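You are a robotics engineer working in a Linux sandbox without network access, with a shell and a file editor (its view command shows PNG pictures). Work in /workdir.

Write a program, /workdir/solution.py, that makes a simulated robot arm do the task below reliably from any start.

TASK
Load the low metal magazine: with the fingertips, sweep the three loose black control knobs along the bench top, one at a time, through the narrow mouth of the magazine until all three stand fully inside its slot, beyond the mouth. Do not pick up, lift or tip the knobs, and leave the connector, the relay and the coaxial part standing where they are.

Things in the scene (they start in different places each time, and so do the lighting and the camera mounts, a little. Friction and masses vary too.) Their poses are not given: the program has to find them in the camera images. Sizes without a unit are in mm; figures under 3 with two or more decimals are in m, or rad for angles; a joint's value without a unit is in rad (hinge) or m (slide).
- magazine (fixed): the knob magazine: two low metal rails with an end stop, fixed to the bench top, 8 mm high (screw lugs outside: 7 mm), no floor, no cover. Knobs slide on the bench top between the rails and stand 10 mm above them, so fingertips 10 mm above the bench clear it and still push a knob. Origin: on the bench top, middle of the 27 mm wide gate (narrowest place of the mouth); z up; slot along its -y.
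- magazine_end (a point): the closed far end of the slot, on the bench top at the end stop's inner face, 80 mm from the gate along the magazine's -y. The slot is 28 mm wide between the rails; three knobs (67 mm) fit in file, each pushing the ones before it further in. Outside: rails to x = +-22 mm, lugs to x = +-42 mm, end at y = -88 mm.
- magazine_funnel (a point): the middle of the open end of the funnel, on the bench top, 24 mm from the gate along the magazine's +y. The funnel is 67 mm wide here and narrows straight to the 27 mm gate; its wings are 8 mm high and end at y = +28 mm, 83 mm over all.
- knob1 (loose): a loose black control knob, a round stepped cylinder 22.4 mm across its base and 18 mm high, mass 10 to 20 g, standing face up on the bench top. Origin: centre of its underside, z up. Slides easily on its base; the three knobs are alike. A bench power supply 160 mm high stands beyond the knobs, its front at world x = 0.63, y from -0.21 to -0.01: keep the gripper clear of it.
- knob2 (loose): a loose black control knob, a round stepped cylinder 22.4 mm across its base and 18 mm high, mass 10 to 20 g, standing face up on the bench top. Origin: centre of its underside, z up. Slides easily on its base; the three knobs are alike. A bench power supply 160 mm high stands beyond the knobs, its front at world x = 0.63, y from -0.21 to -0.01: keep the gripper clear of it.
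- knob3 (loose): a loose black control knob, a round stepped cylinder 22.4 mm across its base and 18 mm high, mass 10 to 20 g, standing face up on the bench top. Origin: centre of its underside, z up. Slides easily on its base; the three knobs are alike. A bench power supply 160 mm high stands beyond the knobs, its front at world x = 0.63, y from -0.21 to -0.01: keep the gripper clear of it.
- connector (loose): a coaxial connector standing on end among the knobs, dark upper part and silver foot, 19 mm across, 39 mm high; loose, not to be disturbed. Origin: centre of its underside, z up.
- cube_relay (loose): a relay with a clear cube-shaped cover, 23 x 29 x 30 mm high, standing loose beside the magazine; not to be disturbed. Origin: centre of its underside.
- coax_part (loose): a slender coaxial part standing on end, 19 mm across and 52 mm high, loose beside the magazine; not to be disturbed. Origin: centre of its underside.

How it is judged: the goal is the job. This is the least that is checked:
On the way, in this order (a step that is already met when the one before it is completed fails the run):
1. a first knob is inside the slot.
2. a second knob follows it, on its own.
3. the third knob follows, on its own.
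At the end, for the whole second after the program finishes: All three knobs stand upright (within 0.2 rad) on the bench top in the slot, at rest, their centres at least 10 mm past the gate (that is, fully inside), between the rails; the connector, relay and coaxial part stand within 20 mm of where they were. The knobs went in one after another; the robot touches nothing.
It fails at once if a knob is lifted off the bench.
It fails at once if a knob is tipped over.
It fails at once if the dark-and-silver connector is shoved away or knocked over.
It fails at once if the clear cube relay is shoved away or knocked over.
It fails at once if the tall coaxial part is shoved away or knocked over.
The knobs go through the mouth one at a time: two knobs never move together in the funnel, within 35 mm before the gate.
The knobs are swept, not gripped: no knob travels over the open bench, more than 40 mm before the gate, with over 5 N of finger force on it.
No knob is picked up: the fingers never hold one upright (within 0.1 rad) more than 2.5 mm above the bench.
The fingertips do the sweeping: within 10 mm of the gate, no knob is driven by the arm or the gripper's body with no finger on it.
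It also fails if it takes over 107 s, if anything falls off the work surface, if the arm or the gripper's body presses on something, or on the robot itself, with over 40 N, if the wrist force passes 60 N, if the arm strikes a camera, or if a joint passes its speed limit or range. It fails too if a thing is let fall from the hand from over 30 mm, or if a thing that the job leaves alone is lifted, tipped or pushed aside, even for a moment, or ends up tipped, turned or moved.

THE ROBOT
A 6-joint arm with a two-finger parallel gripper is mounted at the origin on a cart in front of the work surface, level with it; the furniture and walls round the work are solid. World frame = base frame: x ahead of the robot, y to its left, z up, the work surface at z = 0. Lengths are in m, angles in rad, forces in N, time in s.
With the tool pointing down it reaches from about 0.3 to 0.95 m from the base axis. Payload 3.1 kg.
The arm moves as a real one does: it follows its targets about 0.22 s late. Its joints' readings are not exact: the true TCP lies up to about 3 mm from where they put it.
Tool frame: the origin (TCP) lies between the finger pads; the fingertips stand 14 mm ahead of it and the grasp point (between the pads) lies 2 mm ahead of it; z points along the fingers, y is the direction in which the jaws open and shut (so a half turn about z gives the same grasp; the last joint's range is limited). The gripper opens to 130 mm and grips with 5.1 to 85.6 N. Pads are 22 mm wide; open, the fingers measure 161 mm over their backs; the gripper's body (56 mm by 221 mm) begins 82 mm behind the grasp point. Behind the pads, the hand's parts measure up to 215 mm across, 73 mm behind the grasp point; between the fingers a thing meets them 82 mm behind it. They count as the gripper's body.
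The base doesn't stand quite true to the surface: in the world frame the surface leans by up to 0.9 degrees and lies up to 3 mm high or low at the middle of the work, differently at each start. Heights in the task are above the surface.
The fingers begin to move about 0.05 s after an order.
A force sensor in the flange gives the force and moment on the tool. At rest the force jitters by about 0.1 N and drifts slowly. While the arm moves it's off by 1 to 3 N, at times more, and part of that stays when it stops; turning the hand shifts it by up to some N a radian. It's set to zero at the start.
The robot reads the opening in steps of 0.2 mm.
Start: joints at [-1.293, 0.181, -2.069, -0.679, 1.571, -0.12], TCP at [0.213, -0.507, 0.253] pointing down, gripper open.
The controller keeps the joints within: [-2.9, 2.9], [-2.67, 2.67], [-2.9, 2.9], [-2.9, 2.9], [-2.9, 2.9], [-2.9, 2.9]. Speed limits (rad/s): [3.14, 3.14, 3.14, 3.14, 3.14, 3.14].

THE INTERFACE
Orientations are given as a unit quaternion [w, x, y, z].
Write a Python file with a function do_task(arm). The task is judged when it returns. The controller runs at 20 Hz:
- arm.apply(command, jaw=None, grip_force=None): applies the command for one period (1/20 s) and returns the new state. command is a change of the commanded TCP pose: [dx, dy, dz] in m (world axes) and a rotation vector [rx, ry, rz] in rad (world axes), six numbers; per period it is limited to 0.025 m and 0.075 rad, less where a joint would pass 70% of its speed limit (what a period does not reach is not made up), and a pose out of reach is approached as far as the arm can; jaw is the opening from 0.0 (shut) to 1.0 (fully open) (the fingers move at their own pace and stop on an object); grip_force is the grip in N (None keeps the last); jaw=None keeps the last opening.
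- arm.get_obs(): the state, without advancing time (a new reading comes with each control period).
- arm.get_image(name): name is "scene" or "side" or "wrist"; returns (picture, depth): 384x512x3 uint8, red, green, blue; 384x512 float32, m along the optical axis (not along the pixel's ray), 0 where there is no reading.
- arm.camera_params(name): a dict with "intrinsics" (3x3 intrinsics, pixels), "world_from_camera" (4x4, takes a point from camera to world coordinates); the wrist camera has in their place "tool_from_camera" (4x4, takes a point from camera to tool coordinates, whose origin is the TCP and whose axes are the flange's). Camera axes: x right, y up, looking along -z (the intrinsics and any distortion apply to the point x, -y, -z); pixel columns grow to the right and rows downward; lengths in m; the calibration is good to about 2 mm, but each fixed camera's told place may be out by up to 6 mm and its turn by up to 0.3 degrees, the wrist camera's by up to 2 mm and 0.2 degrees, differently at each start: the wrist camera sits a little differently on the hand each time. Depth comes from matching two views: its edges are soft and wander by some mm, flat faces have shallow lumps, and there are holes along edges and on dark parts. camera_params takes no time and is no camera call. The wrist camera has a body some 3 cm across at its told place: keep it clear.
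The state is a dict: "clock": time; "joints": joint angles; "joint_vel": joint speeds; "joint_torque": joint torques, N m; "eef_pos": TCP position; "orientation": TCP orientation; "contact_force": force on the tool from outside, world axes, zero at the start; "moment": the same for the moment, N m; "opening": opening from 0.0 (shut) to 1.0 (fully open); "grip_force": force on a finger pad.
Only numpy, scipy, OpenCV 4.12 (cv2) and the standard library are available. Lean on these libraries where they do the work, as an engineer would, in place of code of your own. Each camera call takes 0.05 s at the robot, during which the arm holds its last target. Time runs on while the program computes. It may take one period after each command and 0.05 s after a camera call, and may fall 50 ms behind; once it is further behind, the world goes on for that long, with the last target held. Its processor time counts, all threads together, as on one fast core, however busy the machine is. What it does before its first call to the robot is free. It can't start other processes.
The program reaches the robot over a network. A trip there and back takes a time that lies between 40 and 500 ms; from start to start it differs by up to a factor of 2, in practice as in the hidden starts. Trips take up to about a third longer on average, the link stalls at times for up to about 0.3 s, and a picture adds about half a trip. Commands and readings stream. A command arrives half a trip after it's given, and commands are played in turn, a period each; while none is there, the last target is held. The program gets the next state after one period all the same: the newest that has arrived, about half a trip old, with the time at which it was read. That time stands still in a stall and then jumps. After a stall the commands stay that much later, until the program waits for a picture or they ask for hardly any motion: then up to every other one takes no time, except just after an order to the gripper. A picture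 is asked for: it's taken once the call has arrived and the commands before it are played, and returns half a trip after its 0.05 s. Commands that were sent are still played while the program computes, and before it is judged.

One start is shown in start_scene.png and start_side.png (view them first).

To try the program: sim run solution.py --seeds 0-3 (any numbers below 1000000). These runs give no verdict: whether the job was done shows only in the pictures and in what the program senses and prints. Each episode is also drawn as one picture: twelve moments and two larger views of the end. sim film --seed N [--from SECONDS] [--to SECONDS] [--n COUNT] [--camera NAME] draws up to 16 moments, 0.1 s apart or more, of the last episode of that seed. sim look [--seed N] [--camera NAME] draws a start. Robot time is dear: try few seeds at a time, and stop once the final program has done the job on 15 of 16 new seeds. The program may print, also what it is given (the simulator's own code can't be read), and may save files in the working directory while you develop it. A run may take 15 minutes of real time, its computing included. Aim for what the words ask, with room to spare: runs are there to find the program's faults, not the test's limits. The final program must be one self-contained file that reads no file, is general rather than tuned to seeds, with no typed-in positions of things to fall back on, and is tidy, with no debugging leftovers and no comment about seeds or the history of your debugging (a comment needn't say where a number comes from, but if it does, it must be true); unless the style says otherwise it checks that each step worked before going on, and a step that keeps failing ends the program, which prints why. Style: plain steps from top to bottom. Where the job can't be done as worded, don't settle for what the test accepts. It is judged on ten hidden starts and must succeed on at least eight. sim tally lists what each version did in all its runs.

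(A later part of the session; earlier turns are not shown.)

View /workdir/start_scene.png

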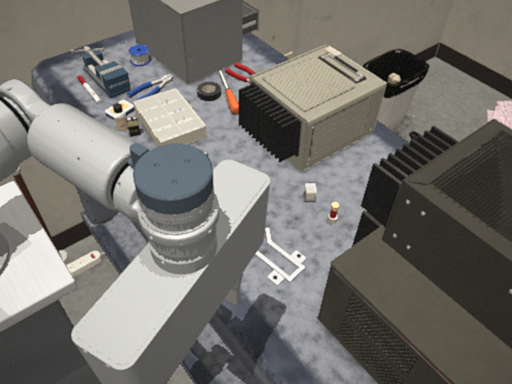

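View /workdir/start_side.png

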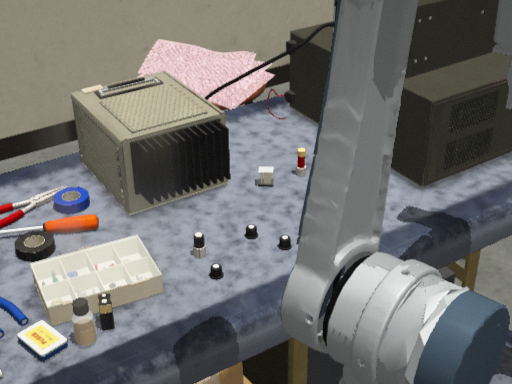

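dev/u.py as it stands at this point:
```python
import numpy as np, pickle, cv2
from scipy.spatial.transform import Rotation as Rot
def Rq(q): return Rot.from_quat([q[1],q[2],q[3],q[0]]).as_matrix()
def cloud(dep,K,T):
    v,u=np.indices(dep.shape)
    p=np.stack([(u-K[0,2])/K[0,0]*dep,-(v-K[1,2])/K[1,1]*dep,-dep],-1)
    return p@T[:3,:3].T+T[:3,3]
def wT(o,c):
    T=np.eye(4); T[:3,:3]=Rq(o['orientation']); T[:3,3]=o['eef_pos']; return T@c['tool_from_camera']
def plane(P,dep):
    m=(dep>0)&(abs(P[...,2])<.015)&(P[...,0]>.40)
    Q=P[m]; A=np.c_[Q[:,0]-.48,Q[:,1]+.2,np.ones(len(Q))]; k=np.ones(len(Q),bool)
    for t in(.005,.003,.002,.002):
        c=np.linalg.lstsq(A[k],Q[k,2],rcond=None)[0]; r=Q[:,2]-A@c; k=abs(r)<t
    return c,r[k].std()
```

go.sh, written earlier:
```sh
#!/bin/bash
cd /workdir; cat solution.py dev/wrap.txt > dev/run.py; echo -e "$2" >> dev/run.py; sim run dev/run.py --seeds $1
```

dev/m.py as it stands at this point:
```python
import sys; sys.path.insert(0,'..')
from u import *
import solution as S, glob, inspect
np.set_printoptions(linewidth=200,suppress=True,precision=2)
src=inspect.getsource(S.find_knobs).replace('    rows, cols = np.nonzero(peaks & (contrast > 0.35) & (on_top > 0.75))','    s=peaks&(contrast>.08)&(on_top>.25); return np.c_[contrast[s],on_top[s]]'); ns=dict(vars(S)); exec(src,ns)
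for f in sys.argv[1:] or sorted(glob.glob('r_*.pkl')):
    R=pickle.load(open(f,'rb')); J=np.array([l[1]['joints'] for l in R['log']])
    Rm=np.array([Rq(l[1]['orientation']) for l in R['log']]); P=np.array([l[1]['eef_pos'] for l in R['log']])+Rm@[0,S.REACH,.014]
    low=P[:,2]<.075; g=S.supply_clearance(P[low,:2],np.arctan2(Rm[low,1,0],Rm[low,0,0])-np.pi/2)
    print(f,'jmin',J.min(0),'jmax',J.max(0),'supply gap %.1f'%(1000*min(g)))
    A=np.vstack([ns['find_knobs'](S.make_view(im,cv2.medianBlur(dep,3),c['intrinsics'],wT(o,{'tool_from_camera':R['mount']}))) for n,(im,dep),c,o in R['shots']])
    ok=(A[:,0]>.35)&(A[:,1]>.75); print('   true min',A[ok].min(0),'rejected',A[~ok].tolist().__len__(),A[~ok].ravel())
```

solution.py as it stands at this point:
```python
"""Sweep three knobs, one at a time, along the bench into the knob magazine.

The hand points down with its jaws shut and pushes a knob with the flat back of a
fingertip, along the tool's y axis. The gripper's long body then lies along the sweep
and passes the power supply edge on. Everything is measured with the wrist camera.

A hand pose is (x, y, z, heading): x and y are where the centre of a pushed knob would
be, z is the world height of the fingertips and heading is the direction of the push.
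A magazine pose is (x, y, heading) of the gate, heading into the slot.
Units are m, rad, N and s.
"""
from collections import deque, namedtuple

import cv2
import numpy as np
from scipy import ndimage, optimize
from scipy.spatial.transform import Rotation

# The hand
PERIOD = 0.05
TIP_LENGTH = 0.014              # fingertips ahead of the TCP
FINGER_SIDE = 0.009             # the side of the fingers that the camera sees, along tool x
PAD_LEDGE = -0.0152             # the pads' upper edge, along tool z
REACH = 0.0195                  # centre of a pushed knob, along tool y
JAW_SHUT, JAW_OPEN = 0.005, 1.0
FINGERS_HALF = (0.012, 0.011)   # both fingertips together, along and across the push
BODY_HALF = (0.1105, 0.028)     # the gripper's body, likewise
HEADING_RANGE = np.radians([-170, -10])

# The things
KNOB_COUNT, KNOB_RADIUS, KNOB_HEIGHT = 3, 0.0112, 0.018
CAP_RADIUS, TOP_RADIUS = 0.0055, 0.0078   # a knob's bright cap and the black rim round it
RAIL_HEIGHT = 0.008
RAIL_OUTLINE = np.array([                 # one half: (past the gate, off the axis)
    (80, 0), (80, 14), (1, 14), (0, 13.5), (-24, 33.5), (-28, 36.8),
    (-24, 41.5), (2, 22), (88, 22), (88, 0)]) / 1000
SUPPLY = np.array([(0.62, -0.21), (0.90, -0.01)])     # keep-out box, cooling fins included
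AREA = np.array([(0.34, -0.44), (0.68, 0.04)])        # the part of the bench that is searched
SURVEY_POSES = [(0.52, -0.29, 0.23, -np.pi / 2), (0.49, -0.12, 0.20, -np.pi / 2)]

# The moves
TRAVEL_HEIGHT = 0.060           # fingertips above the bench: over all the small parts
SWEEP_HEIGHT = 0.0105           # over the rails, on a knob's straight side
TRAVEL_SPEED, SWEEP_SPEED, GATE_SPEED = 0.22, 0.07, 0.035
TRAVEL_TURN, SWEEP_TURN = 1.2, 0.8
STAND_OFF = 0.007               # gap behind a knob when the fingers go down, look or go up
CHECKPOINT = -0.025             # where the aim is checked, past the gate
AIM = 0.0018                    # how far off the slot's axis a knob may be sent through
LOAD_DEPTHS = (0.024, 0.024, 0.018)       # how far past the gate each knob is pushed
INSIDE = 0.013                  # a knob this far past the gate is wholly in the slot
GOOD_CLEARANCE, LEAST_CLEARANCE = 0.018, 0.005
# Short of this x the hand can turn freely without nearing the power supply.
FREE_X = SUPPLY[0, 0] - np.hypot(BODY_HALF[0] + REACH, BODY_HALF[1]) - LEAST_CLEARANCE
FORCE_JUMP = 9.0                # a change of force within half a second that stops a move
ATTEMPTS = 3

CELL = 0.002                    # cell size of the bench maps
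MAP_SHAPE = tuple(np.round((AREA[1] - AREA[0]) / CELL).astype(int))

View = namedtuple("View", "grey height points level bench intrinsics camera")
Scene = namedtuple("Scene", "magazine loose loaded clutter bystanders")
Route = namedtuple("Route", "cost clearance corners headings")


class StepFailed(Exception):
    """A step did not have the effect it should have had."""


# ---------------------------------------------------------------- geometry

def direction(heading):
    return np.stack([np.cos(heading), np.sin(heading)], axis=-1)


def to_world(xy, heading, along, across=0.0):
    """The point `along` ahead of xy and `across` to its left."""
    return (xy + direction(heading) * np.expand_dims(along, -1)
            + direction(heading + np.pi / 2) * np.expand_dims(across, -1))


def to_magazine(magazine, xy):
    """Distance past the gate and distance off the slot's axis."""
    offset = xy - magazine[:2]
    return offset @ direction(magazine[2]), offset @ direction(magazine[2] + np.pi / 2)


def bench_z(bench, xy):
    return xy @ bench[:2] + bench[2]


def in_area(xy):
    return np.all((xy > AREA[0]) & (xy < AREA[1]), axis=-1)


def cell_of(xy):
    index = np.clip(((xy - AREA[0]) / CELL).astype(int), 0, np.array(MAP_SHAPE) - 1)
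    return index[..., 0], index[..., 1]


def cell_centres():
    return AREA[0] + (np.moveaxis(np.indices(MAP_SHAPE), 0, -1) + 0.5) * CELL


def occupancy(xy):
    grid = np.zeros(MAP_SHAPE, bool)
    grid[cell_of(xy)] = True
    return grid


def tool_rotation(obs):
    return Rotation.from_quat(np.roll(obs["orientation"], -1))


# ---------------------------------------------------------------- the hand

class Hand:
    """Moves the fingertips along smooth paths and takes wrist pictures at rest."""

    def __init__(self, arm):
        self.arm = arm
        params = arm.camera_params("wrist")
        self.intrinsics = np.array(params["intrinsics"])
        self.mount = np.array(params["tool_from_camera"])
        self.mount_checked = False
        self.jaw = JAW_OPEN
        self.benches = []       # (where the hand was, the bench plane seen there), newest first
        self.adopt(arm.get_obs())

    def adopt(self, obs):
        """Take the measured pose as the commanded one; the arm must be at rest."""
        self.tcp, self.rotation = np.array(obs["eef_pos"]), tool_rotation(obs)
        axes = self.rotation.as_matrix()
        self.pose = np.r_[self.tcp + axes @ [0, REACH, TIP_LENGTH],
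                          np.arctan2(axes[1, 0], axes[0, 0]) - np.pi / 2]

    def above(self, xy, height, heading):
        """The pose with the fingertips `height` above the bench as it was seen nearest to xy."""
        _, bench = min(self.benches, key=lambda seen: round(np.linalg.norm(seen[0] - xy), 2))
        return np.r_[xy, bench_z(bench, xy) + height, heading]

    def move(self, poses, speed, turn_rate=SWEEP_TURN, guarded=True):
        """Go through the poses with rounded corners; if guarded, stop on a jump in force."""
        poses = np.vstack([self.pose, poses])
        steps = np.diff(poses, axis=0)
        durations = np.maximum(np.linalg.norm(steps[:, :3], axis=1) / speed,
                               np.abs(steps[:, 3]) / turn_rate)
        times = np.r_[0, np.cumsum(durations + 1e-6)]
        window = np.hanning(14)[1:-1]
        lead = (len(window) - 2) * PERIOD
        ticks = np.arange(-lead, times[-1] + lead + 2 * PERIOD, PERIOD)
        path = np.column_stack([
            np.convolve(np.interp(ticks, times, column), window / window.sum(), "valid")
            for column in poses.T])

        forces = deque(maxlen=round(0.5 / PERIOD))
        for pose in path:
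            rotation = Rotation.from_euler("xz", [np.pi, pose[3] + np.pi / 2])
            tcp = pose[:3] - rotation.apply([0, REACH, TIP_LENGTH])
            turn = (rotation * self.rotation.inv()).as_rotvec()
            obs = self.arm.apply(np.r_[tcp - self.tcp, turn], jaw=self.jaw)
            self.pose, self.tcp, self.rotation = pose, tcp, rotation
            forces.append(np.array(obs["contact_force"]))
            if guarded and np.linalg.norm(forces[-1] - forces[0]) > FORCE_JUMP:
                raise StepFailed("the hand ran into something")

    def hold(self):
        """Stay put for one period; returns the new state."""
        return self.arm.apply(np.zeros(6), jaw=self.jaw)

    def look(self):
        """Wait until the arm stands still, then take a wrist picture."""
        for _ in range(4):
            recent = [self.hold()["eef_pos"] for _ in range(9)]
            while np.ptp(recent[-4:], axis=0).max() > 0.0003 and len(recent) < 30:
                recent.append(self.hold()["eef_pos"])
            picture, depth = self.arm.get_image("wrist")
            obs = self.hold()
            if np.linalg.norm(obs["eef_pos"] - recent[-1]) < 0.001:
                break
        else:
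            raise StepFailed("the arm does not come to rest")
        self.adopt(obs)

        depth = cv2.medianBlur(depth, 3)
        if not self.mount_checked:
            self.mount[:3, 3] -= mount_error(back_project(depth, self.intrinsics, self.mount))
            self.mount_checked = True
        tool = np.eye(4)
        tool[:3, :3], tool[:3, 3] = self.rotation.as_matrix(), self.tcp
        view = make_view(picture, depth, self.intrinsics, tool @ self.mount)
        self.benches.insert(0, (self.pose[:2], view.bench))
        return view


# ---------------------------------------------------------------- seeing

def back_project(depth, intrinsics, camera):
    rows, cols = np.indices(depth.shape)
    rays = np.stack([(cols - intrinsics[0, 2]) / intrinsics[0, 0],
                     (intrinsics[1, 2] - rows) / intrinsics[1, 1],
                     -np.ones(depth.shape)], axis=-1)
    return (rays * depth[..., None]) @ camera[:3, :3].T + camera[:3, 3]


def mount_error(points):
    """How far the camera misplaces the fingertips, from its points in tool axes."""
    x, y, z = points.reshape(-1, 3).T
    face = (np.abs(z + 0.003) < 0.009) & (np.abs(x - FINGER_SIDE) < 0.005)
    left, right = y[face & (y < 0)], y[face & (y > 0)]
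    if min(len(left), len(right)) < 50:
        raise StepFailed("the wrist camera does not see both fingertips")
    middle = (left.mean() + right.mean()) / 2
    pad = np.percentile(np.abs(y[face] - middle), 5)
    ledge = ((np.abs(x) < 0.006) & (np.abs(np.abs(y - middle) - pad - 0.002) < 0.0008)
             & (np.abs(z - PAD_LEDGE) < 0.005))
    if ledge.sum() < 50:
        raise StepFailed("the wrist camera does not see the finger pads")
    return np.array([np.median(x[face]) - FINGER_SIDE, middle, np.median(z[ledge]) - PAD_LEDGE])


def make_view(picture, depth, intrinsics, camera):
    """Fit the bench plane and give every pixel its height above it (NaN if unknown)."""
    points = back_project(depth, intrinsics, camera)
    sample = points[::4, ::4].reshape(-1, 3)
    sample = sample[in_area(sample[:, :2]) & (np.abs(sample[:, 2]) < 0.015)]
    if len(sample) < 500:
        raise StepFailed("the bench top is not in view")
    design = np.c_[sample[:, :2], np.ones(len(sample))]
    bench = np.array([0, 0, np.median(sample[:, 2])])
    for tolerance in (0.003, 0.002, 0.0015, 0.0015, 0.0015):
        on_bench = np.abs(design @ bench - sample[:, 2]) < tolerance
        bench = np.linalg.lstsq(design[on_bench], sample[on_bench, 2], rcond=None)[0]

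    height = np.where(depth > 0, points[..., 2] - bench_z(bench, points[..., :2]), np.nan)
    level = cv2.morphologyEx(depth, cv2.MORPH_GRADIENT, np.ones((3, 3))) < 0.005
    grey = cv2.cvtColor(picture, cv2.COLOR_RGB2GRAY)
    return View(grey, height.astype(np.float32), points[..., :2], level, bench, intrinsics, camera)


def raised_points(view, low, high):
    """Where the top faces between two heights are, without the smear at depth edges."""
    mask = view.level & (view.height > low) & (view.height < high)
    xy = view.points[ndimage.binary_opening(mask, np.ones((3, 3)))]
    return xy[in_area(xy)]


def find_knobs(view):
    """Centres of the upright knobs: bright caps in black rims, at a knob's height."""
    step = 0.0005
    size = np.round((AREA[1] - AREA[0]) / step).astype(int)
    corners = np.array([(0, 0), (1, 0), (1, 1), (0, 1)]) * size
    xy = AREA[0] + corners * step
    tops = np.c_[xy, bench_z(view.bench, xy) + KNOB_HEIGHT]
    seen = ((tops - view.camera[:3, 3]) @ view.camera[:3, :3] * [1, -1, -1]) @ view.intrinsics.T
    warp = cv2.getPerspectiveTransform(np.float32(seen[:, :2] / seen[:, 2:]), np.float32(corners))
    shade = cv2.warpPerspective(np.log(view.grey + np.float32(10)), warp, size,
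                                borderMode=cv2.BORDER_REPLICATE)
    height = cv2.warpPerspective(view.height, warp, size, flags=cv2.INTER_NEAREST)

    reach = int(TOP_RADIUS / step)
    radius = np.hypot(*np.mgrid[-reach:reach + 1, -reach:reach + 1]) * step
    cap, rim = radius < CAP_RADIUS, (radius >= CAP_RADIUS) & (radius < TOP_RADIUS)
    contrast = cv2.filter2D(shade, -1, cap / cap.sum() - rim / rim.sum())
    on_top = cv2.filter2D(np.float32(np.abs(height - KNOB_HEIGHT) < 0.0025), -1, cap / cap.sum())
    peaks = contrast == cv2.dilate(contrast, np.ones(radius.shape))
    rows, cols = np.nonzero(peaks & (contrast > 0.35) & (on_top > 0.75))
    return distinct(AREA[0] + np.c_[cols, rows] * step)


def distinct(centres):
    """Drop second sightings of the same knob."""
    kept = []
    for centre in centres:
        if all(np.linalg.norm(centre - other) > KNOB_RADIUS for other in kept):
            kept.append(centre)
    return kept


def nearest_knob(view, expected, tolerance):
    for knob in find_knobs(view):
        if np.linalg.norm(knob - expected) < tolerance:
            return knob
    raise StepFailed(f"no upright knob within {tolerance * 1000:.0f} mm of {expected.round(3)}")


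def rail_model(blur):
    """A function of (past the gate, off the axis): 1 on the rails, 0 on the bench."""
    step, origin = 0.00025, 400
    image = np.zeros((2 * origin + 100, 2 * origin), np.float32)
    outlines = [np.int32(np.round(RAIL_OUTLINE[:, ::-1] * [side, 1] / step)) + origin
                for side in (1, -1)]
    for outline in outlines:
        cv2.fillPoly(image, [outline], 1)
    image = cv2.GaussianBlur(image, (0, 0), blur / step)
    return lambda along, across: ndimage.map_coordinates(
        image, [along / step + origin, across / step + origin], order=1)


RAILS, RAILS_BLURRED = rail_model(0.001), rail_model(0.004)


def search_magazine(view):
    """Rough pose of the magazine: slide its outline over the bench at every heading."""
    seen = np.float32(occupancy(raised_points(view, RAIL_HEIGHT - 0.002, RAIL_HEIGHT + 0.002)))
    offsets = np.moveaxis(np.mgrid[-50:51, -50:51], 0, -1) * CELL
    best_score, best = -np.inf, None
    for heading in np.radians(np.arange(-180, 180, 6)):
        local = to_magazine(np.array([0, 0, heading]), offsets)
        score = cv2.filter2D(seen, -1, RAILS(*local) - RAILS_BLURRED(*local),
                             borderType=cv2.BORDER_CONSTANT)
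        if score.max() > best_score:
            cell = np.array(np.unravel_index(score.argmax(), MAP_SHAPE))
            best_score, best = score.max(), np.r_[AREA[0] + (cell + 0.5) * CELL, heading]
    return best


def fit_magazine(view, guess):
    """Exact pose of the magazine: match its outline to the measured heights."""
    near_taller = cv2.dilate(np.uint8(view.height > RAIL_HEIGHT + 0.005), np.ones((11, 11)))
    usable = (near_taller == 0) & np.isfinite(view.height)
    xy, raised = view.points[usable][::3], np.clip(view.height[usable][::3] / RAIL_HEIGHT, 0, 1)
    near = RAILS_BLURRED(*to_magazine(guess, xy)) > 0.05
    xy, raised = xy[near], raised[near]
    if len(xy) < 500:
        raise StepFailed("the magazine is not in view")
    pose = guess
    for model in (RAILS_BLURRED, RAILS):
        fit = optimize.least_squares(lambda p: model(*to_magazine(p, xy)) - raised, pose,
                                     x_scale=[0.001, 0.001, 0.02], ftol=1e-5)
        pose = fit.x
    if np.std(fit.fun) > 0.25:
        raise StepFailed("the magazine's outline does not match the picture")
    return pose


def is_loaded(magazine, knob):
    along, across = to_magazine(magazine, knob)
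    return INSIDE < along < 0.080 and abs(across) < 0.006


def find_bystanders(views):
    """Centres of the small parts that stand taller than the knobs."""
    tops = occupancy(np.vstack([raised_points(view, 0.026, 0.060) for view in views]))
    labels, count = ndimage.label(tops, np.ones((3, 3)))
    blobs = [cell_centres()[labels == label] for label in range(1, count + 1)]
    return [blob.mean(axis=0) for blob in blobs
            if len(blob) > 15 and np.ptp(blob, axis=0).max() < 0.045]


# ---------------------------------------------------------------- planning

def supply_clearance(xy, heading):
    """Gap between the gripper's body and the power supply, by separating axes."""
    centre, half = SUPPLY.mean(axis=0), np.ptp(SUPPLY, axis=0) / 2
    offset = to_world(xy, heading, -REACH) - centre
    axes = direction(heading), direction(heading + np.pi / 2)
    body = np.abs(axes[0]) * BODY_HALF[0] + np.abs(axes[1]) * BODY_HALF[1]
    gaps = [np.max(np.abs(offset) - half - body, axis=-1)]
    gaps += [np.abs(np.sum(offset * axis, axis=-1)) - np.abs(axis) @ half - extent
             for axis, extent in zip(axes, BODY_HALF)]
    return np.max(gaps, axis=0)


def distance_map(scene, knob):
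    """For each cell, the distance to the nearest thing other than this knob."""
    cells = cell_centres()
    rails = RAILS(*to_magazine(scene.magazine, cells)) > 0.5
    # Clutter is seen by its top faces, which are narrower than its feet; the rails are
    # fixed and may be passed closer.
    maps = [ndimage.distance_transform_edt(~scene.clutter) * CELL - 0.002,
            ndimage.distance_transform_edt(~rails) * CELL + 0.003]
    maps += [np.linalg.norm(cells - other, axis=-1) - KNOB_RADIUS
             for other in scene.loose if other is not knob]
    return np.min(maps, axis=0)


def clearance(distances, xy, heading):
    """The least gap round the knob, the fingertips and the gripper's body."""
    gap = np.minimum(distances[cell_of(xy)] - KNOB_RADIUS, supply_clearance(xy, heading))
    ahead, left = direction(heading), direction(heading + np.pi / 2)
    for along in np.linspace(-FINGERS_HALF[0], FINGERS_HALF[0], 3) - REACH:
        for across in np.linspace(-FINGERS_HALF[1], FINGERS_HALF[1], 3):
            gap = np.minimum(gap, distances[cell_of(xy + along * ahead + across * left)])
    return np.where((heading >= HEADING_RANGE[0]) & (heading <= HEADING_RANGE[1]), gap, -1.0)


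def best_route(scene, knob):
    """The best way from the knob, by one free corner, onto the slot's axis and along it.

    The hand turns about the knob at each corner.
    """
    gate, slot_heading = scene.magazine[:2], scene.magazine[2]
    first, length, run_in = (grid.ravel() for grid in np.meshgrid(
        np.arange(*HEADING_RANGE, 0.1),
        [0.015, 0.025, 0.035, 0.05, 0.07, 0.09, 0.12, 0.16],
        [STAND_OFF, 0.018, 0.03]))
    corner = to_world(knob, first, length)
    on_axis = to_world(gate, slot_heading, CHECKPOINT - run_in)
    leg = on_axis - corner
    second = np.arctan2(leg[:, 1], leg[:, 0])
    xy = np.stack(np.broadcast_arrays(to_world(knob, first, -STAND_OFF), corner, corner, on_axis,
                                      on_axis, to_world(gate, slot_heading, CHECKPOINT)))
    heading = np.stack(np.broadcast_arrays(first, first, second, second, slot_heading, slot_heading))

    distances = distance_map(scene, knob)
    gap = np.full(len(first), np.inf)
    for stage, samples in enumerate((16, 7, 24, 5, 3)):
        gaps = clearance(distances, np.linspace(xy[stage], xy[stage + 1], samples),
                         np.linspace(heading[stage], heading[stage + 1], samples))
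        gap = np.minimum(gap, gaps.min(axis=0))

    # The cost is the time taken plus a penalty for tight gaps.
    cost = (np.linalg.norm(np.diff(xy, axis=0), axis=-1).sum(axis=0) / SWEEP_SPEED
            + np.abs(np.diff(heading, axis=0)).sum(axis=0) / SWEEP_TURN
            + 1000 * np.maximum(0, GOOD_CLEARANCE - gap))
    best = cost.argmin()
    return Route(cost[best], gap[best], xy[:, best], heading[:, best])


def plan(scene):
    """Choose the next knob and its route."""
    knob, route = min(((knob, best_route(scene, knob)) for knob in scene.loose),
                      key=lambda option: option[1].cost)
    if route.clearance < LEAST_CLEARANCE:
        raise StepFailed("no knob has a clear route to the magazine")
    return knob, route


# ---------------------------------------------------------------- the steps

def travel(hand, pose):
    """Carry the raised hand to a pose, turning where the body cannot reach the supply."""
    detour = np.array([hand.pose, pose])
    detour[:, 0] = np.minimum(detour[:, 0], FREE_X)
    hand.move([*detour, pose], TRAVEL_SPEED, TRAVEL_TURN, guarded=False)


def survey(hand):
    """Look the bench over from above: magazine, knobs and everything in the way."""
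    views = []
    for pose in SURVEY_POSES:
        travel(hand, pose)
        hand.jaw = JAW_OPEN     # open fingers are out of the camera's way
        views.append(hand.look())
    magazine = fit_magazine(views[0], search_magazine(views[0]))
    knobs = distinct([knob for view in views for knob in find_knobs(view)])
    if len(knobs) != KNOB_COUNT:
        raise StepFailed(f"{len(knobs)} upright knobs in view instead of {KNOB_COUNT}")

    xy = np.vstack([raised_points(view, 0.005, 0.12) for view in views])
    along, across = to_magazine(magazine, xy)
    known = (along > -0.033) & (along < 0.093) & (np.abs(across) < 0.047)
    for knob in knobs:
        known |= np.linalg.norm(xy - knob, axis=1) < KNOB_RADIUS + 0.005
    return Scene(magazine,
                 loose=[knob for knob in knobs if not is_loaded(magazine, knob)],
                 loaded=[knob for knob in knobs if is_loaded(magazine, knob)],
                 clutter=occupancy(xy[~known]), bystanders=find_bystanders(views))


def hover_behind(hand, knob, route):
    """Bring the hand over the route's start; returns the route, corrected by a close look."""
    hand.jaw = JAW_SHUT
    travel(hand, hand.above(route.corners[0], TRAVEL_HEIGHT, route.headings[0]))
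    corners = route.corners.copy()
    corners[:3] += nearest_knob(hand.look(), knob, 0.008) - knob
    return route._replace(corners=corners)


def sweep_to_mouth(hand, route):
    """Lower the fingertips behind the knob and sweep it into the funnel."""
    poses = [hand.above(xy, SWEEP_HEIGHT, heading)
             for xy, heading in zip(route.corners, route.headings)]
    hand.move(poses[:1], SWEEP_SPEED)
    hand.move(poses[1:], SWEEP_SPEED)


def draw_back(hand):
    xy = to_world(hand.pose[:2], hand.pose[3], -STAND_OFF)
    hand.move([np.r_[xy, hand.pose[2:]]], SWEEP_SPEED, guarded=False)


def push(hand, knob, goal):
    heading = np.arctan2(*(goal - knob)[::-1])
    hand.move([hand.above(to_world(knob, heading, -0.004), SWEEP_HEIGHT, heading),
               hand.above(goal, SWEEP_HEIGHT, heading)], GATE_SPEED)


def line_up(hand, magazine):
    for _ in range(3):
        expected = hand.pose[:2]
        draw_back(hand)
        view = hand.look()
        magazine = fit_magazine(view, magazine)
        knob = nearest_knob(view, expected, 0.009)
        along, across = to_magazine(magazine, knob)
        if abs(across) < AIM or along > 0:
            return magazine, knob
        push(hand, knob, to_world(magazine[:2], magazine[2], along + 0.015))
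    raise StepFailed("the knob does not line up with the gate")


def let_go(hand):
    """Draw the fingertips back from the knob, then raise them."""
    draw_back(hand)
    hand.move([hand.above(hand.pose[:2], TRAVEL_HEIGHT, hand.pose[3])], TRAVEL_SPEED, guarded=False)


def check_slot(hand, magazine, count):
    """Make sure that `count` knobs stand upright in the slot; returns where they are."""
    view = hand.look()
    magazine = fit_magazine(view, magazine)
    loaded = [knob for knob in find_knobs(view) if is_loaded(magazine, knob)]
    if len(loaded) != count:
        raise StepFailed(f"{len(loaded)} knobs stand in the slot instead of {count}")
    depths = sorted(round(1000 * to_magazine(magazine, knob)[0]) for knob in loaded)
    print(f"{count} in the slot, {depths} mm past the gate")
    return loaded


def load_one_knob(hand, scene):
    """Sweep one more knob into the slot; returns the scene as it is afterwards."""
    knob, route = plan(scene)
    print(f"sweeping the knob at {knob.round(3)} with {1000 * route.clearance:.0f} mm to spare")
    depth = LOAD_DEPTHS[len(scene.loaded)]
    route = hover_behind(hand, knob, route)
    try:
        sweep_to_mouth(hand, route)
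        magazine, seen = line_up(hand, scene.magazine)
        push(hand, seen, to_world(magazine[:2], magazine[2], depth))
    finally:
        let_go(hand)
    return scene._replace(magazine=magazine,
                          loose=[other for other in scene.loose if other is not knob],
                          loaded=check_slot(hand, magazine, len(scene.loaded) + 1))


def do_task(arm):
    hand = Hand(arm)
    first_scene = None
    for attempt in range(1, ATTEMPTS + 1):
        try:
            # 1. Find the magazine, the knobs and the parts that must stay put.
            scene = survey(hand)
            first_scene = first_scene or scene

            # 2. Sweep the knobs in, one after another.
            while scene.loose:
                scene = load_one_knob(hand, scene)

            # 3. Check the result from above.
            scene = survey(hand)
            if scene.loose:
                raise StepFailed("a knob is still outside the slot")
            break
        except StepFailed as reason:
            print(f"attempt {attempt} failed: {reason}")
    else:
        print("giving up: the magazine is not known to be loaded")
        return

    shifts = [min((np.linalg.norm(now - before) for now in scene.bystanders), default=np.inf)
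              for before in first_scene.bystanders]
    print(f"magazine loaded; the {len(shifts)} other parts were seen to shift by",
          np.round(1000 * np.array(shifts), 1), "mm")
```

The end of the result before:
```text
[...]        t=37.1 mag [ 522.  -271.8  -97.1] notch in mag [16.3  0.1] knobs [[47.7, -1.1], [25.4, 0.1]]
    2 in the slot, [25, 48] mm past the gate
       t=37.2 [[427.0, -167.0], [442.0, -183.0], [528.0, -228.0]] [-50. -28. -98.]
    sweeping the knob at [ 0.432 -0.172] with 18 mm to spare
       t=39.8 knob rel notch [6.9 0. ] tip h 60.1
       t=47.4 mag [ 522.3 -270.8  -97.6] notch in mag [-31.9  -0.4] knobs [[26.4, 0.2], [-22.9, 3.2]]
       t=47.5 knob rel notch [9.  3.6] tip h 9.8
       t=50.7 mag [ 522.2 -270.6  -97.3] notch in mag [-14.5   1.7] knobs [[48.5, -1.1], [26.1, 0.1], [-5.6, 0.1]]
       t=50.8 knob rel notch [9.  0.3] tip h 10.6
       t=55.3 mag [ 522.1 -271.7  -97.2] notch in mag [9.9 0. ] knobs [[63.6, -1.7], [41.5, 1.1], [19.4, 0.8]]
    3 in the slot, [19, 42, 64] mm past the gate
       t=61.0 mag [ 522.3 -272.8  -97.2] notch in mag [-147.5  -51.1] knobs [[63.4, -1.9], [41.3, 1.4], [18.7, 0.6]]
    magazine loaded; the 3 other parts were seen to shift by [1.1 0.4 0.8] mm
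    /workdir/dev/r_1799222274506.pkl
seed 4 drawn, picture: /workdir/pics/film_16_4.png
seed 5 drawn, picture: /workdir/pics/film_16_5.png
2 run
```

```bash
cd /workdir/dev; python3 - <<'E'
import sys; sys.path.insert(0,'..')
from u import *
import solution as S
np.set_printoptions(linewidth=220,suppress=True,precision=3)
R=pickle.load(open('r_1799222258536.pkl','rb'))
for c,o,p,b in R['log'][-16::2]:
    r=Rq(o['orientation']); P=o['eef_pos']+r@[0,S.REACH,.014]; h=np.arctan2(r[1,0],r[0,0])-np.pi/2
    print('%.2f'%o['clock'],P,np.degrees(h).round(1),'model gap %.1f'%(1000*S.supply_clearance(P[:2],h)),o['contact_force'].round(1),'cmd',np.degrees(p[3]).round(1),'%.1f'%(1000*S.supply_clearance(p[:2],p[3])))
E
```

```text
35.36 [ 0.54  -0.257  0.013] -104.2 model gap 21.4 [ 2.7 -1.  -0.3] cmd -105.0 19.5
35.45 [ 0.54  -0.257  0.013] -104.2 model gap 21.4 [ 2.  -1.2  0.1] cmd -107.0 14.9
35.58 [ 0.54  -0.257  0.013] -104.2 model gap 21.1 [ 2.2 -0.8 -0.4] cmd -110.3 7.4
35.67 [ 0.54  -0.257  0.013] -104.5 model gap 20.6 [ 2.1 -1.1  0.2] cmd -114.5 -2.0
35.77 [ 0.539 -0.257  0.013] -105.3 model gap 19.2 [ 2.4 -0.8 -0.2] cmd -119.0 -11.3
35.87 [ 0.54  -0.258  0.014] -107.1 model gap 15.1 [ 1.8 -1.8  0.1] cmd -122.9 -18.8
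35.98 [ 0.541 -0.259  0.015] -110.1 model gap 7.7 [ 1.9 -2.4 -0.2] cmd -125.6 -23.1
36.07 [ 0.543 -0.26   0.015] -113.5 model gap -0.0 [ 1.9 -0.9 -0. ] cmd -127.0 -24.2
```

```bash
cd /workdir; cp solution.py dev/flat.py; python3 - <<'E'
s=open('solution.py').read()
def rep(a,b,n=1):
    global s
    assert s.count(a)==n,(s.count(a),a); s=s.replace(a,b)
b=s.index("# ---------------------------------------------------------------- geometry")
s='''"""Sweep three knobs, one at a time, along the bench into the knob magazine.

The hand points straight down and moves each knob in a few straight strokes: perhaps
one round an obstacle, one to the funnel and one through the gate. Before each stroke
the wrist camera measures the knob, and the stroke is aimed and checked for clearance.

A stroke uses the fingertips in one of two ways, whichever keeps the gripper's long body
away from the power supply:
- NOTCH: jaws a little apart, pushing along tool x. The two fingertips' edges centre the
  knob without gripping it. The body lies across the stroke.
- BACK: jaws shut, pushing along tool y with the flat back of a fingertip. The body lies
  along the stroke.

A hand pose is (x, y, z, yaw) of the point between the fingertips, yaw being the direction
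of tool x. A magazine pose is (x, y, heading) of the gate, heading into the slot.
Units are m, rad, N and s.
"""
from collections import deque, namedtuple

import cv2
import numpy as np
from scipy import ndimage, optimize
from scipy.spatial.transform import Rotation

# turn: yaw less the stroke's heading; reach: from between the fingertips to the knob's centre;
# half_size: of both fingertips, along and across the stroke; penalty: added to a stroke's cost.
Pusher = namedtuple("Pusher", "name jaw turn reach half_size penalty")
# depth: the goal's distance past the gate if it lies on the slot's axis, else NaN.
Stroke = namedtuple("Stroke", "pusher start goal depth cost")
View = namedtuple("View", "grey height xy level bench intrinsics camera")
Scene = namedtuple("Scene", "magazine loose loaded clutter bystanders")

# The hand
PERIOD = 0.05
TIP_LENGTH = 0.014              # fingertips ahead of the TCP
FINGER_SIDE = 0.009             # the side of the fingers that the camera sees, along tool x
PAD_LEDGE = -0.0152             # the pads' upper edge, along tool z
BODY_HALF = (0.028, 0.1105)     # the gripper's body, along tool x and y
YAW_RANGE = np.radians([-166, 70])        # keeps the last joint inside its range
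JAW_OPEN = 1.0
NOTCH = Pusher("notch", 0.085, 0.0, 0.0185, (0.011, 0.016), 0.0)
BACK = Pusher("back", 0.005, np.pi / 2, 0.0215, (0.013, 0.011), 2.0)
PUSHERS = (NOTCH, BACK)

# The things
KNOB_COUNT, KNOB_RADIUS, KNOB_HEIGHT = 3, 0.0112, 0.018
CAP_RADIUS, TOP_RADIUS = 0.0055, 0.0078   # a knob's bright cap and the black rim round it
RAIL_HEIGHT, SLOT_LENGTH = 0.008, 0.080
RAIL_OUTLINE = np.array([                 # one half: (past the gate, off the axis)
    (80, 0), (80, 14), (1, 14), (0, 13.5), (-24, 33.5), (-28, 36.8),
    (-24, 41.5), (2, 22), (88, 22), (88, 0)]) / 1000
SUPPLY = np.array([(0.62, -0.21), (0.90, -0.01)])     # keep-out box, cooling fins included
AREA = np.array([(0.34, -0.44), (0.68, 0.04)])        # the part of the bench that is searched
CELL = 0.002                                          # cell size of the bench maps
MAP_SHAPE = tuple(np.round((AREA[1] - AREA[0]) / CELL).astype(int))

# The moves
SURVEY_POSES = [(0.49, -0.29, 0.19, -np.pi / 2), (0.48, -0.095, 0.19, -np.pi / 2)]
TRAVEL_HEIGHT = 0.058           # fingertips above the bench: over all the small parts
SWEEP_HEIGHT = 0.011            # over the rails, on a knob's straight side
TRAVEL_SPEED, LOWER_SPEED, SWEEP_SPEED, GATE_SPEED = 0.22, 0.10, 0.08, 0.04
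TURN_RATE = 1.2
STAND_OFF = 0.005               # gap behind a knob when the fingers go down or up
FORCE_JUMP = 9.0                # a change of force within half a second that stops a move

# The plan; depths are distances past the gate
MOUTH_DEPTHS = (-0.038, -0.028, -0.020, -0.012)       # where a knob may wait to go through
NEAR_GATE = 0.050               # a knob is sent through the gate from no further away
LOAD_DEPTHS = (0.024, 0.024, 0.018)       # for the first, second and third knob
INSIDE = 0.013                  # from here on a knob is wholly in the slot
GOOD_CLEARANCE, LEAST_CLEARANCE = 0.015, 0.005
STROKE_SECONDS = 6.0            # what a stroke takes besides the push itself
MAX_STROKES, ATTEMPTS = 6, 3
LAST_SURVEY_BY = 97.0           # any later, the closing survey would overrun the time allowed


class StepFailed(Exception):
    """A step did not have the effect it should have had."""


'''+s[b:]
rep('''def bench_z(''','''def on_axis(magazine, depth):
    return to_world(magazine[:2], magazine[2], depth)


def heading_of(vector):
    return np.arctan2(vector[..., 1], vector[..., 0])


def bench_z(''')
rep('''        axes = self.rotation.as_matrix()
        self.pose = np.r_[self.tcp + axes @ [0, REACH, TIP_LENGTH],
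                          np.arctan2(axes[1, 0], axes[0, 0]) - np.pi / 2]''',
'''        self.pose = np.r_[self.tcp + self.rotation.apply([0, 0, TIP_LENGTH]),
                          heading_of(self.rotation.apply([1, 0, 0]))]''')
rep("def above(self, xy, height, heading)","def above(self, xy, height, yaw)")
rep("height, heading]","height, yaw]")
rep("speed, turn_rate=SWEEP_TURN, guarded","speed, guarded")
rep("/ turn_rate","/ TURN_RATE")
rep("[np.pi, pose[3] + np.pi / 2]","[np.pi, pose[3]]")
rep("pose[:3] - rotation.apply([0, REACH, TIP_LENGTH])","pose[:3] + [0, 0, TIP_LENGTH]")
s=s.replace("view.points","view.xy")
rep("along < 0.080","along < SLOT_LENGTH")
a=s.index("def rail_model"); b=s.index("def search_magazine")
s=s[:a]+'''def rail_models():
    """Functions of (past the gate, off the axis), made from the magazine's outline.

    The first two are 1 on the rails and 0 on the bench, with sharp and with soft edges;
    the third is the distance to the rails.
    """
    step, origin = 0.00025, 440
    image = np.zeros((2 * origin, 2 * origin), np.float32)
    for side in (1, -1):
        outline = np.round(RAIL_OUTLINE[:, ::-1] * [side, 1] / step) + origin
        cv2.fillPoly(image, [np.int32(outline)], 1)

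    def sampler(table):
        return lambda along, across: ndimage.map_coordinates(
            table, [along / step + origin, across / step + origin], order=1, mode="nearest")
    return (sampler(cv2.GaussianBlur(image, (0, 0), 0.001 / step)),
            sampler(cv2.GaussianBlur(image, (0, 0), 0.004 / step)),
            sampler(ndimage.distance_transform_edt(image == 0) * step))


RAILS, RAILS_BLURRED, RAIL_DISTANCE = rail_models()


'''+s[b:]
a=s.index("def supply_clearance"); b=s.index("def survey(")
s=s[:a]+'''def supply_clearance(tips, yaw):
    """Gap between the gripper's body and the power supply, by separating axes."""
    offset, half = tips - SUPPLY.mean(axis=0), np.ptp(SUPPLY, axis=0) / 2
    axes = direction(yaw), direction(yaw + np.pi / 2)
    body = np.abs(axes[0]) * BODY_HALF[0] + np.abs(axes[1]) * BODY_HALF[1]
    gaps = [np.max(np.abs(offset) - half - body, axis=-1)]
    gaps += [np.abs(np.sum(offset * axis, axis=-1)) - np.abs(axis) @ half - extent
             for axis, extent in zip(axes, BODY_HALF)]
    return np.max(gaps, axis=0)


def distance_map(scene):
    """For each cell, the distance to the nearest clutter or loose knob of the scene."""
    # Clutter is seen by its top faces, which are a little narrower than its feet.
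    maps = [ndimage.distance_transform_edt(~scene.clutter) * CELL - 0.002]
    maps += [np.linalg.norm(cell_centres() - knob, axis=-1) - KNOB_RADIUS for knob in scene.loose]
    return np.min(maps, axis=0)


def stroke_cost(distances, magazine, pusher, start, goal):
    """Seconds for strokes from start to goal plus penalties for tight gaps; inf if unsafe."""
    start, goal = np.broadcast_arrays(start, goal)
    heading, length = heading_of(goal - start), np.linalg.norm(goal - start, axis=-1)
    yaw = heading + pusher.turn
    knob = np.linspace(start, goal, 25)
    tips = to_world(np.linspace(to_world(start, heading, -STAND_OFF), goal, 25),
                    heading, -pusher.reach)

    gaps = [distances[cell_of(knob)] - KNOB_RADIUS, supply_clearance(tips, yaw)]
    gaps += [distances[cell_of(to_world(tips, heading, along * pusher.half_size[0],
                                        across * pusher.half_size[1]))]
             for along in (-1, 0, 1) for across in (-1, 0, 1)]
    gap = np.min(gaps, axis=(0, 1))
    rail_gap = RAIL_DISTANCE(*to_magazine(magazine, knob)).min(axis=0) - KNOB_RADIUS

    cost = (STROKE_SECONDS + length / SWEEP_SPEED + pusher.penalty
            + 1000 * np.maximum(0, GOOD_CLEARANCE - gap)
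            + 300 * np.maximum(0, 0.012 - rail_gap) + 6000 * np.maximum(0, 0.0012 - rail_gap))
    through_gate = to_magazine(magazine, goal)[0] > 0
    safe = ((gap > LEAST_CLEARANCE) & (rail_gap > -0.001) & (length > 0.004)
            & (yaw > YAW_RANGE[0]) & (yaw < YAW_RANGE[1])
            & (~through_gate | (np.linalg.norm(start - magazine[:2], axis=-1) < NEAR_GATE)))
    return np.where(safe, cost, np.inf)


def plan_route(scene, knob):
    """The cost and the first stroke of the best route into the slot.

    The route is: to a free corner, to the mouth, through the gate; the first or the
    first two strokes may be left out. `scene` must not list the knob itself.
    """
    magazine, distances = scene.magazine, distance_map(scene)

    def costs(start, goal):
        return np.array([stroke_cost(distances, magazine, pusher, start, goal)
                         for pusher in PUSHERS])

    depths = np.r_[LOAD_DEPTHS[len(scene.loaded)], MOUTH_DEPTHS]
    end, mouths = np.split(on_axis(magazine, depths), [1])
    headings, lengths = np.meshgrid(np.radians(np.arange(-160, 0, 7)),
                                    [0.02, 0.03, 0.04, 0.055, 0.07, 0.09, 0.12, 0.16])
    corners = to_world(knob, headings.ravel(), lengths.ravel())
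    corners = corners[to_magazine(magazine, corners)[0] < 0]
    from_mouths = costs(mouths, end).min(axis=0)
    from_corners = (costs(corners[:, None], mouths).min(axis=0) + from_mouths).min(axis=1)

    goals = np.vstack([end, mouths, corners])
    first = costs(knob, goals)
    total = first + np.r_[0, from_mouths, from_corners]
    pusher, goal = np.unravel_index(total.argmin(), total.shape)
    depth = depths[goal] if goal < len(depths) else np.nan
    return total.min(), Stroke(PUSHERS[pusher], knob, goals[goal], depth, first[pusher, goal])


def without(scene, knob):
    return scene._replace(loose=[other for other in scene.loose if other is not knob])


def aim(scene, stroke, knob):
    """The stroke redrawn from where the knob really is, or None if that makes it a bad one."""
    if np.isnan(stroke.depth):
        goal = stroke.goal + knob - stroke.start
    else:
        goal = on_axis(scene.magazine, stroke.depth)
    cost = stroke_cost(distance_map(scene), scene.magazine, stroke.pusher, knob, goal)
    if cost > stroke.cost + STROKE_SECONDS:
        return None
    return stroke._replace(start=knob, goal=goal, cost=cost)


# ---------------------------------------------------------------- the steps

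def travel(hand, pose):
    """Carry the raised hand to a pose, turning where its body cannot reach the supply."""
    detour = np.array([hand.pose, pose])
    detour[:, 0] = np.minimum(detour[:, 0], SUPPLY[0, 0] - np.hypot(*BODY_HALF) - GOOD_CLEARANCE)
    hand.move([*detour, pose], TRAVEL_SPEED, guarded=False)


'''+s[b:]
a=s.index("def hover_behind"); b=s.index("def check_slot")
s=s[:a]+'''def pose_behind(hand, stroke, xy, gap, height):
    """The hand pose `gap` behind a knob standing at xy on this stroke."""
    heading = heading_of(stroke.goal - stroke.start)
    tips = to_world(xy, heading, -stroke.pusher.reach - gap)
    return hand.above(tips, height, heading + stroke.pusher.turn)


def sweep(hand, stroke):
    """Lower the fingertips behind the knob, push it to the goal, draw back and rise."""
    try:
        hand.move([pose_behind(hand, stroke, stroke.start, STAND_OFF, SWEEP_HEIGHT)], LOWER_SPEED)
        hand.move([pose_behind(hand, stroke, stroke.goal, 0, SWEEP_HEIGHT)],
                  GATE_SPEED if stroke.depth > 0 else SWEEP_SPEED)
    finally:
        z, yaw = hand.pose[2:]
        behind = to_world(hand.pose[:2], yaw - stroke.pusher.turn, -STAND_OFF)
        hand.move([np.r_[behind, z, yaw]], TRAVEL_SPEED, guarded=False)
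        hand.move([hand.above(behind, TRAVEL_HEIGHT, yaw)], TRAVEL_SPEED, guarded=False)


'''+s[b:]
a=s.index("def load_one_knob")
s=s[:a]+'''def load_one_knob(hand, scene):
    """Sweep the easiest knob into the slot; returns the scene as it is afterwards."""
    knob = min(scene.loose, key=lambda knob: plan_route(without(scene, knob), knob)[0])
    scene = without(scene, knob)
    for _ in range(MAX_STROKES):
        # Plan from where the knob should be, and hover over the start of the first stroke.
        cost, stroke = plan_route(scene, knob)
        if np.isinf(cost):
            raise StepFailed("there is no clear route to the magazine")
        hand.jaw = stroke.pusher.jaw
        travel(hand, pose_behind(hand, stroke, knob, STAND_OFF, TRAVEL_HEIGHT))

        # Look: this checks the stroke before and aims the next one.
        view = hand.look()
        knob = nearest_knob(view, knob, 0.015)
        if stroke.depth > 0:
            scene = scene._replace(magazine=fit_magazine(view, scene.magazine))
        stroke = aim(scene, stroke, knob)
        if stroke is None:
            continue

        print(f"stroke with the {stroke.pusher.name}: {knob.round(3)} to {stroke.goal.round(3)}")
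        sweep(hand, stroke)
        knob = stroke.goal
        if stroke.depth > 0:
            return scene._replace(loaded=check_slot(hand, scene.magazine, len(scene.loaded) + 1))
    raise StepFailed(f"the knob is not in the slot after {MAX_STROKES} tries at a stroke")


def report_bystanders(before, after):
    shifts = [min((np.linalg.norm(now - then) for now in after.bystanders), default=np.inf)
              for then in before.bystanders]
    print(f"the {len(shifts)} other parts are seen {np.round(1000 * np.array(shifts), 1)} mm "
          "from where they were")


def do_task(arm):
    hand = Hand(arm)
    first_scene = None
    for attempt in range(1, ATTEMPTS + 1):
        try:
            # 1. Find the magazine, the knobs and the parts that must stay put.
            scene = survey(hand)
            first_scene = first_scene or scene

            # 2. Sweep the knobs in, one after another.
            while scene.loose:
                scene = load_one_knob(hand, scene)

            # 3. Look the result over from above.
            if arm.get_obs()["clock"] < LAST_SURVEY_BY:
                scene = survey(hand)
                if scene.loose:
                    raise StepFailed("a knob is still outside the slot")
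                report_bystanders(first_scene, scene)
            print("the magazine is loaded")
            return
        except StepFailed as reason:
            print(f"attempt {attempt} failed: {reason}")
    print("giving up")
'''
open('solution.py','w').write(s)
E
cd dev; cat > t2.py <<'E'
import sys,time; sys.path.insert(0,'..')
import numpy as np, solution as S
np.set_printoptions(linewidth=200,suppress=True,precision=3)
rng=np.random.default_rng(int(sys.argv[1])); C=S.cell_centres(); res=[];T=[];N=[];B=[]
def gap(sc,st):
    h=S.heading_of(st.goal-st.start); D=S.distance_map(sc); k=np.linspace(st.start,st.goal,60); t=S.to_world(np.linspace(S.to_world(st.start,h,-S.STAND_OFF),st.goal,60),h,-st.pusher.reach)
    return min([S.supply_clearance(t,h+st.pusher.turn).min(),D[S.cell_of(k)].min()-.0112]+[D[S.cell_of(S.to_world(t,h,a*st.pusher.half_size[0],b*st.pusher.half_size[1]))].min() for a in(-1,0,1) for b in(-1,0,1)])
for it in range(80):
    sp=np.array([(.445,-.165),(.515,-.165),(.445,-.06),(.515,-.06)])+rng.uniform(-1,1,(4,2))*[.016,.026]
    ci=rng.choice([0,1,2,3],p=[.05,.05,.45,.45]); con=sp[ci]
    mag=np.array([rng.uniform(.46,.545),rng.uniform(-.315,-.25),-np.pi/2+rng.uniform(-.33,.33)])
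    cl=(np.linalg.norm(C-con,axis=-1)<.008)|(C[...,0]<.385)|(C[...,1]>.02)
    sc=S.Scene(mag,[sp[i] for i in range(4) if i!=ci],[],cl,[]); g=[];nm=''
    while sc.loose and min(g,default=1)>0:
        k=min(sc.loose,key=lambda k:S.plan_route(S.without(sc,k),k)[0]); sc=S.without(sc,k); nm+=' '
        for _ in range(6):
            t=time.process_time(); c,st=S.plan_route(sc,k); T.append(time.process_time()-t)
            if np.isinf(c): g.append(-1); break
            g.append(gap(sc,st)); nm+=st.pusher.name[0]; k=st.goal
            if st.depth>0: sc=sc._replace(loaded=sc.loaded+[k]); break
    res.append(min(g)); N.append(len(g)); B.append(nm.count('b'))
    if min(g)<.009 or len(g)>8: print(it,nm,np.array(g)*1000,'mag',mag,'con',con,'k',k)
print(np.percentile(res,[0,2,5,10,25,50])*1000,np.percentile(T,[50,100]),np.bincount(N),np.bincount(B))
E
for i in 0 1 2 3; do OMP_NUM_THREADS=1 python3 t2.py $i > o$i.txt & done; wait; cat o?.txt
```

```text
0  bn nbn nbn [12.308 11.65   7.42  49.607 11.65  28.    57.951 11.65 ] mag [ 0.539 -0.262 -1.899] con [ 0.455 -0.039] k [ 0.534 -0.279]
1  nbn bnn nbn [22.735 20.8   19.541 15.92  19.633 19.541 36.    14.003 19.541] mag [ 0.471 -0.271 -1.474] con [ 0.456 -0.189] k [ 0.472 -0.289]
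41  bb nbb nbb [16.33  16.868 20.    13.707 16.868 25.332  7.681 16.868] mag [ 0.534 -0.254 -1.728] con [ 0.519 -0.171] k [ 0.532 -0.272]
[ 7.42   9.026 11.9   12.058 14.111 16.   ] [0.017 0.024] [ 0  0  0  0  0  0 63 12  4  1] [ 2 23 16 15  5 12  7]
18  bn bn nn [52.152 28.694 38.    28.694  8.    18.694] mag [ 0.521 -0.297 -1.812] con [ 0.434 -0.036] k [ 0.517 -0.315]
70  bb bb nb [61.813 34.746 20.    34.746  8.    32.462] mag [ 0.52  -0.26  -1.801] con [ 0.438 -0.047] k [ 0.516 -0.277]
[ 8.     9.16  11.256 12.    14.068 16.354] [0.016 0.025] [ 0  0  0  0  0  0 66 14] [ 4 22 17 12  0 14 11]
[10.    10.    12.    13.752 15.044 16.   ] [0.017 0.024] [ 0  0  0  0  0  0 70 10] [ 4 23 23 10  2 14  4]
31  bn nbn nbn [ 8.77  14.    16.542 10.619 14.    44.     8.77  14.   ] mag [ 0.465 -0.254 -1.385] con [ 0.457 -0.185] k [ 0.468 -0.271]
[ 8.77  11.72  13.315 13.891 14.825 16.087] [0.016 0.024] [ 0  0  0  0  0  0 70  7  3] [ 2 18 20 11  3 16 10]
```

```bash
cd /workdir; sed -i 's/+ 1000 \* np.maximum(0, GOOD_CLEARANCE/+ 2000 * np.maximum(0, GOOD_CLEARANCE/' solution.py; cd dev; python3 - <<'E'
w=open('wrap.txt').read()
w=w.replace("_plan=plan; ","")
a=w.index("def fit_magazine"); b=w.index("def do_task")
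w=w[:a]+'''def fit_magazine(v,g):
    m=_fit(v,g); print('  ',_t(),'mag',(m*[1000,1000,57.3]).round(1),'knobs',[(np.array(to_magazine(m,k))*1000).round(1).tolist() for k in find_knobs(v) if np.linalg.norm(k-m[:2])<.08]); return m
def nearest_knob(v,e,t):
    k=_near(v,e,t); print('  ',_t(),'seen-expected',((k-e)*1000).round(1)); return k
'''+w[b:]
open('wrap.txt','w').write(w)
E
sed -i 's/\[0,S.REACH,.014\]/[0,0,.014]/' plot.py m.py; sed -i 's/Rm\[low,0,0\])-np.pi\/2/Rm[low,0,0])/' m.py; ./go.sh 1,4,5
```

```text
seed 1: ran (57.75 s, 1.68 s of it while the program computed)
  peaks (forces smoothed over 0.04 s; joint_speed as a share of its limit): {'wrist_N': 1.76, 'joint_speed': 0.42}
  printed:
       mount [-0.04 -1.96  0.4 ]
       t=6.5 mag [ 502.7 -261.9  -74.3] knobs [[-67.8, 31.9]]
       t=9.6 seen-expected [-1.  0.]
    stroke with the back: [ 0.514 -0.188] to [ 0.495 -0.235]
       t=15.5 seen-expected [0.4 0.4]
       t=15.5 mag [ 502.1 -261.4  -74.2] knobs [[-27.7, 1.0]]
    stroke with the notch: [ 0.496 -0.234] to [ 0.509 -0.285]
       t=21.1 mag [ 502.2 -261.9  -74.3] knobs [[23.5, -0.0]]
    1 in the slot, [23] mm past the gate
       t=23.6 seen-expected [-1.5  0. ]
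    stroke with the notch: [ 0.439 -0.167] to [ 0.494 -0.235]
       t=29.7 seen-expected [0.6 1.5]
       t=29.7 mag [ 502.1 -261.3  -74.2] knobs [[24.1, -0.1], [-29.1, 0.9]]
    stroke with the notch: [ 0.495 -0.233] to [ 0.509 -0.284]
       t=35.5 mag [ 502.  -261.9  -74.1] knobs [[45.8, -0.0], [23.0, 0.2]]
    2 in the slot, [23, 46] mm past the gate
       t=38.4 seen-expected [-1.   0.5]
    stroke with the notch: [ 0.44  -0.039] to [ 0.492 -0.225]
       t=45.2 seen-expected [-0.2  0.7]
       t=45.2 mag [ 502.2 -261.4  -74.2] knobs [[23.9, -0.2], [-38.9, -0.0]]
    stroke with the notch: [ 0.492 -0.224] to [ 0.507 -0.279]
       t=51.0 mag [ 502.  -261.8  -74.2] knobs [[62.0, 0.0], [39.7, 0.1], [17.4, 0.2]]
    3 in the slot, [17, 40, 62] mm past the gate
       t=56.1 mag [ 502.7 -262.   -74.4] knobs [[62.8, -0.2], [40.0, -0.0], [17.7, 0.0]]
    the 3 other parts are seen [0.8 0.4 0.7] mm from where they were
    the magazine is loaded
    /workdir/dev/r_1799222505064.pkl
seed 4: ran (71.39 s, 1.74 s of it while the program computed)
  peaks (forces smoothed over 0.04 s; joint_speed as a share of its limit): {'wrist_N': 2.58, 'joint_speed': 0.4}
  printed:
       mount [ 0.96 -0.44  1.34]
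       t=6.3 mag [ 533.8 -287.1 -103.8] knobs []
       t=10.0 seen-expected [-2.5 -1.5]
    stroke with the back: [ 0.524 -0.162] to [ 0.54 -0.26]
       t=18.2 seen-expected [1.  1.9]
       t=18.2 mag [ 533.6 -287.8 -104.1] knobs [[-30.8, 0.4]]
    stroke with the notch: [ 0.542 -0.258] to [ 0.528 -0.311]
       t=24.0 mag [ 533.  -288.2 -103.9] knobs [[23.4, 0.6]]
    1 in the slot, [23] mm past the gate
       t=28.5 seen-expected [-2. -2.]
    stroke with the back: [ 0.446 -0.172] to [ 0.54  -0.261]
       t=37.9 seen-expected [1.1 2.1]
       t=37.9 mag [ 533.7 -287.5 -104.1] knobs [[24.1, 0.7], [-30.0, 0.5]]
    stroke with the notch: [ 0.542 -0.258] to [ 0.528 -0.311]
       t=43.9 mag [ 533.  -288.2 -103.9] knobs [[45.5, 0.4], [23.3, 0.6]]
    2 in the slot, [23, 46] mm past the gate
       t=47.8 seen-expected [-1.5 -0.5]
    stroke with the back: [ 0.442 -0.04 ] to [ 0.54 -0.26]
       t=58.2 seen-expected [0.5 1.8]
       t=58.2 mag [ 533.7 -287.5 -104.1] knobs [[46.3, 0.5], [23.6, 0.5], [-29.9, -0.0]]
    stroke with the notch: [ 0.541 -0.258] to [ 0.529 -0.305]
       t=64.0 mag [ 533.1 -288.1 -103.9] knobs [[61.6, 0.2], [39.4, 0.4], [17.2, 0.6]]
    3 in the slot, [17, 39, 62] mm past the gate
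       t=69.7 mag [ 533.1 -288.4 -104. ] knobs [[61.8, 0.4], [39.6, 0.5], [17.4, 0.6]]
    the 3 other parts are seen [0.3 0.8 2.1] mm from where they were
    the magazine is loaded
    /workdir/dev/r_1799222511978.pkl
seed 5: ran (60.68 s, 1.72 s of it while the program computed)
  peaks (forces smoothed over 0.04 s; joint_speed as a share of its limit): {'wrist_N': 2.64, 'joint_speed': 0.39}
  printed:
       mount [1.62 0.14 1.35]
       t=5.9 mag [ 522.9 -271.4  -97.2] knobs []
       t=9.3 seen-expected [-1.5 -1. ]
    stroke with the back: [ 0.5  -0.14] to [ 0.526 -0.244]
       t=16.0 seen-expected [0.1 0.6]
       t=16.0 mag [ 522.3 -271.8  -97.1] knobs [[-29.1, 0.6]]
    stroke with the back: [ 0.526 -0.243] to [ 0.519 -0.296]
       t=21.7 mag [ 522.4 -271.7  -97.3] knobs [[24.5, 0.3]]
    1 in the slot, [24] mm past the gate
       t=24.3 seen-expected [-1.5  0. ]
    stroke with the notch: [ 0.432 -0.171] to [ 0.527 -0.234]
       t=31.0 seen-expected [-0.  -0.9]
       t=31.0 mag [ 522.5 -271.1  -97.3] knobs [[25.1, 0.2], [-36.3, -0.1]]
    stroke with the back: [ 0.527 -0.235] to [ 0.519 -0.295]
       t=36.9 mag [ 522.2 -271.8  -97.2] knobs [[45.5, 0.0], [23.2, 0.7]]
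    2 in the slot, [23, 46] mm past the gate
       t=40.0 seen-expected [-1.5  0. ]
    stroke with the back: [ 0.51  -0.055] to [ 0.526 -0.243]
       t=47.5 seen-expected [0.5 0.3]
       t=47.5 mag [ 522.3 -271.7  -97.2] knobs [[45.6, 0.4], [23.9, 0.7], [-29.0, 0.6]]
    stroke with the back: [ 0.526 -0.243] to [ 0.52 -0.29]
       t=53.1 mag [ 522.3 -271.7  -97.2] knobs [[63.3, 0.2], [41.1, 0.4], [18.5, 0.0]]
    3 in the slot, [18, 41, 63] mm past the gate
       t=59.0 mag [ 523.  -271.3  -97.2] knobs [[63.2, 0.3], [40.9, 1.1], [18.9, 0.3]]
    the 3 other parts are seen [0.6 0.3 0.3] mm from where they were
    the magazine is loaded
    /workdir/dev/r_1799222506483.pkl
seed 1 drawn, picture: /workdir/pics/film_19_1.png
seed 4 drawn, picture: /workdir/pics/film_19_4.png
seed 5 drawn, picture: /workdir/pics/film_19_5.png
3 run
```

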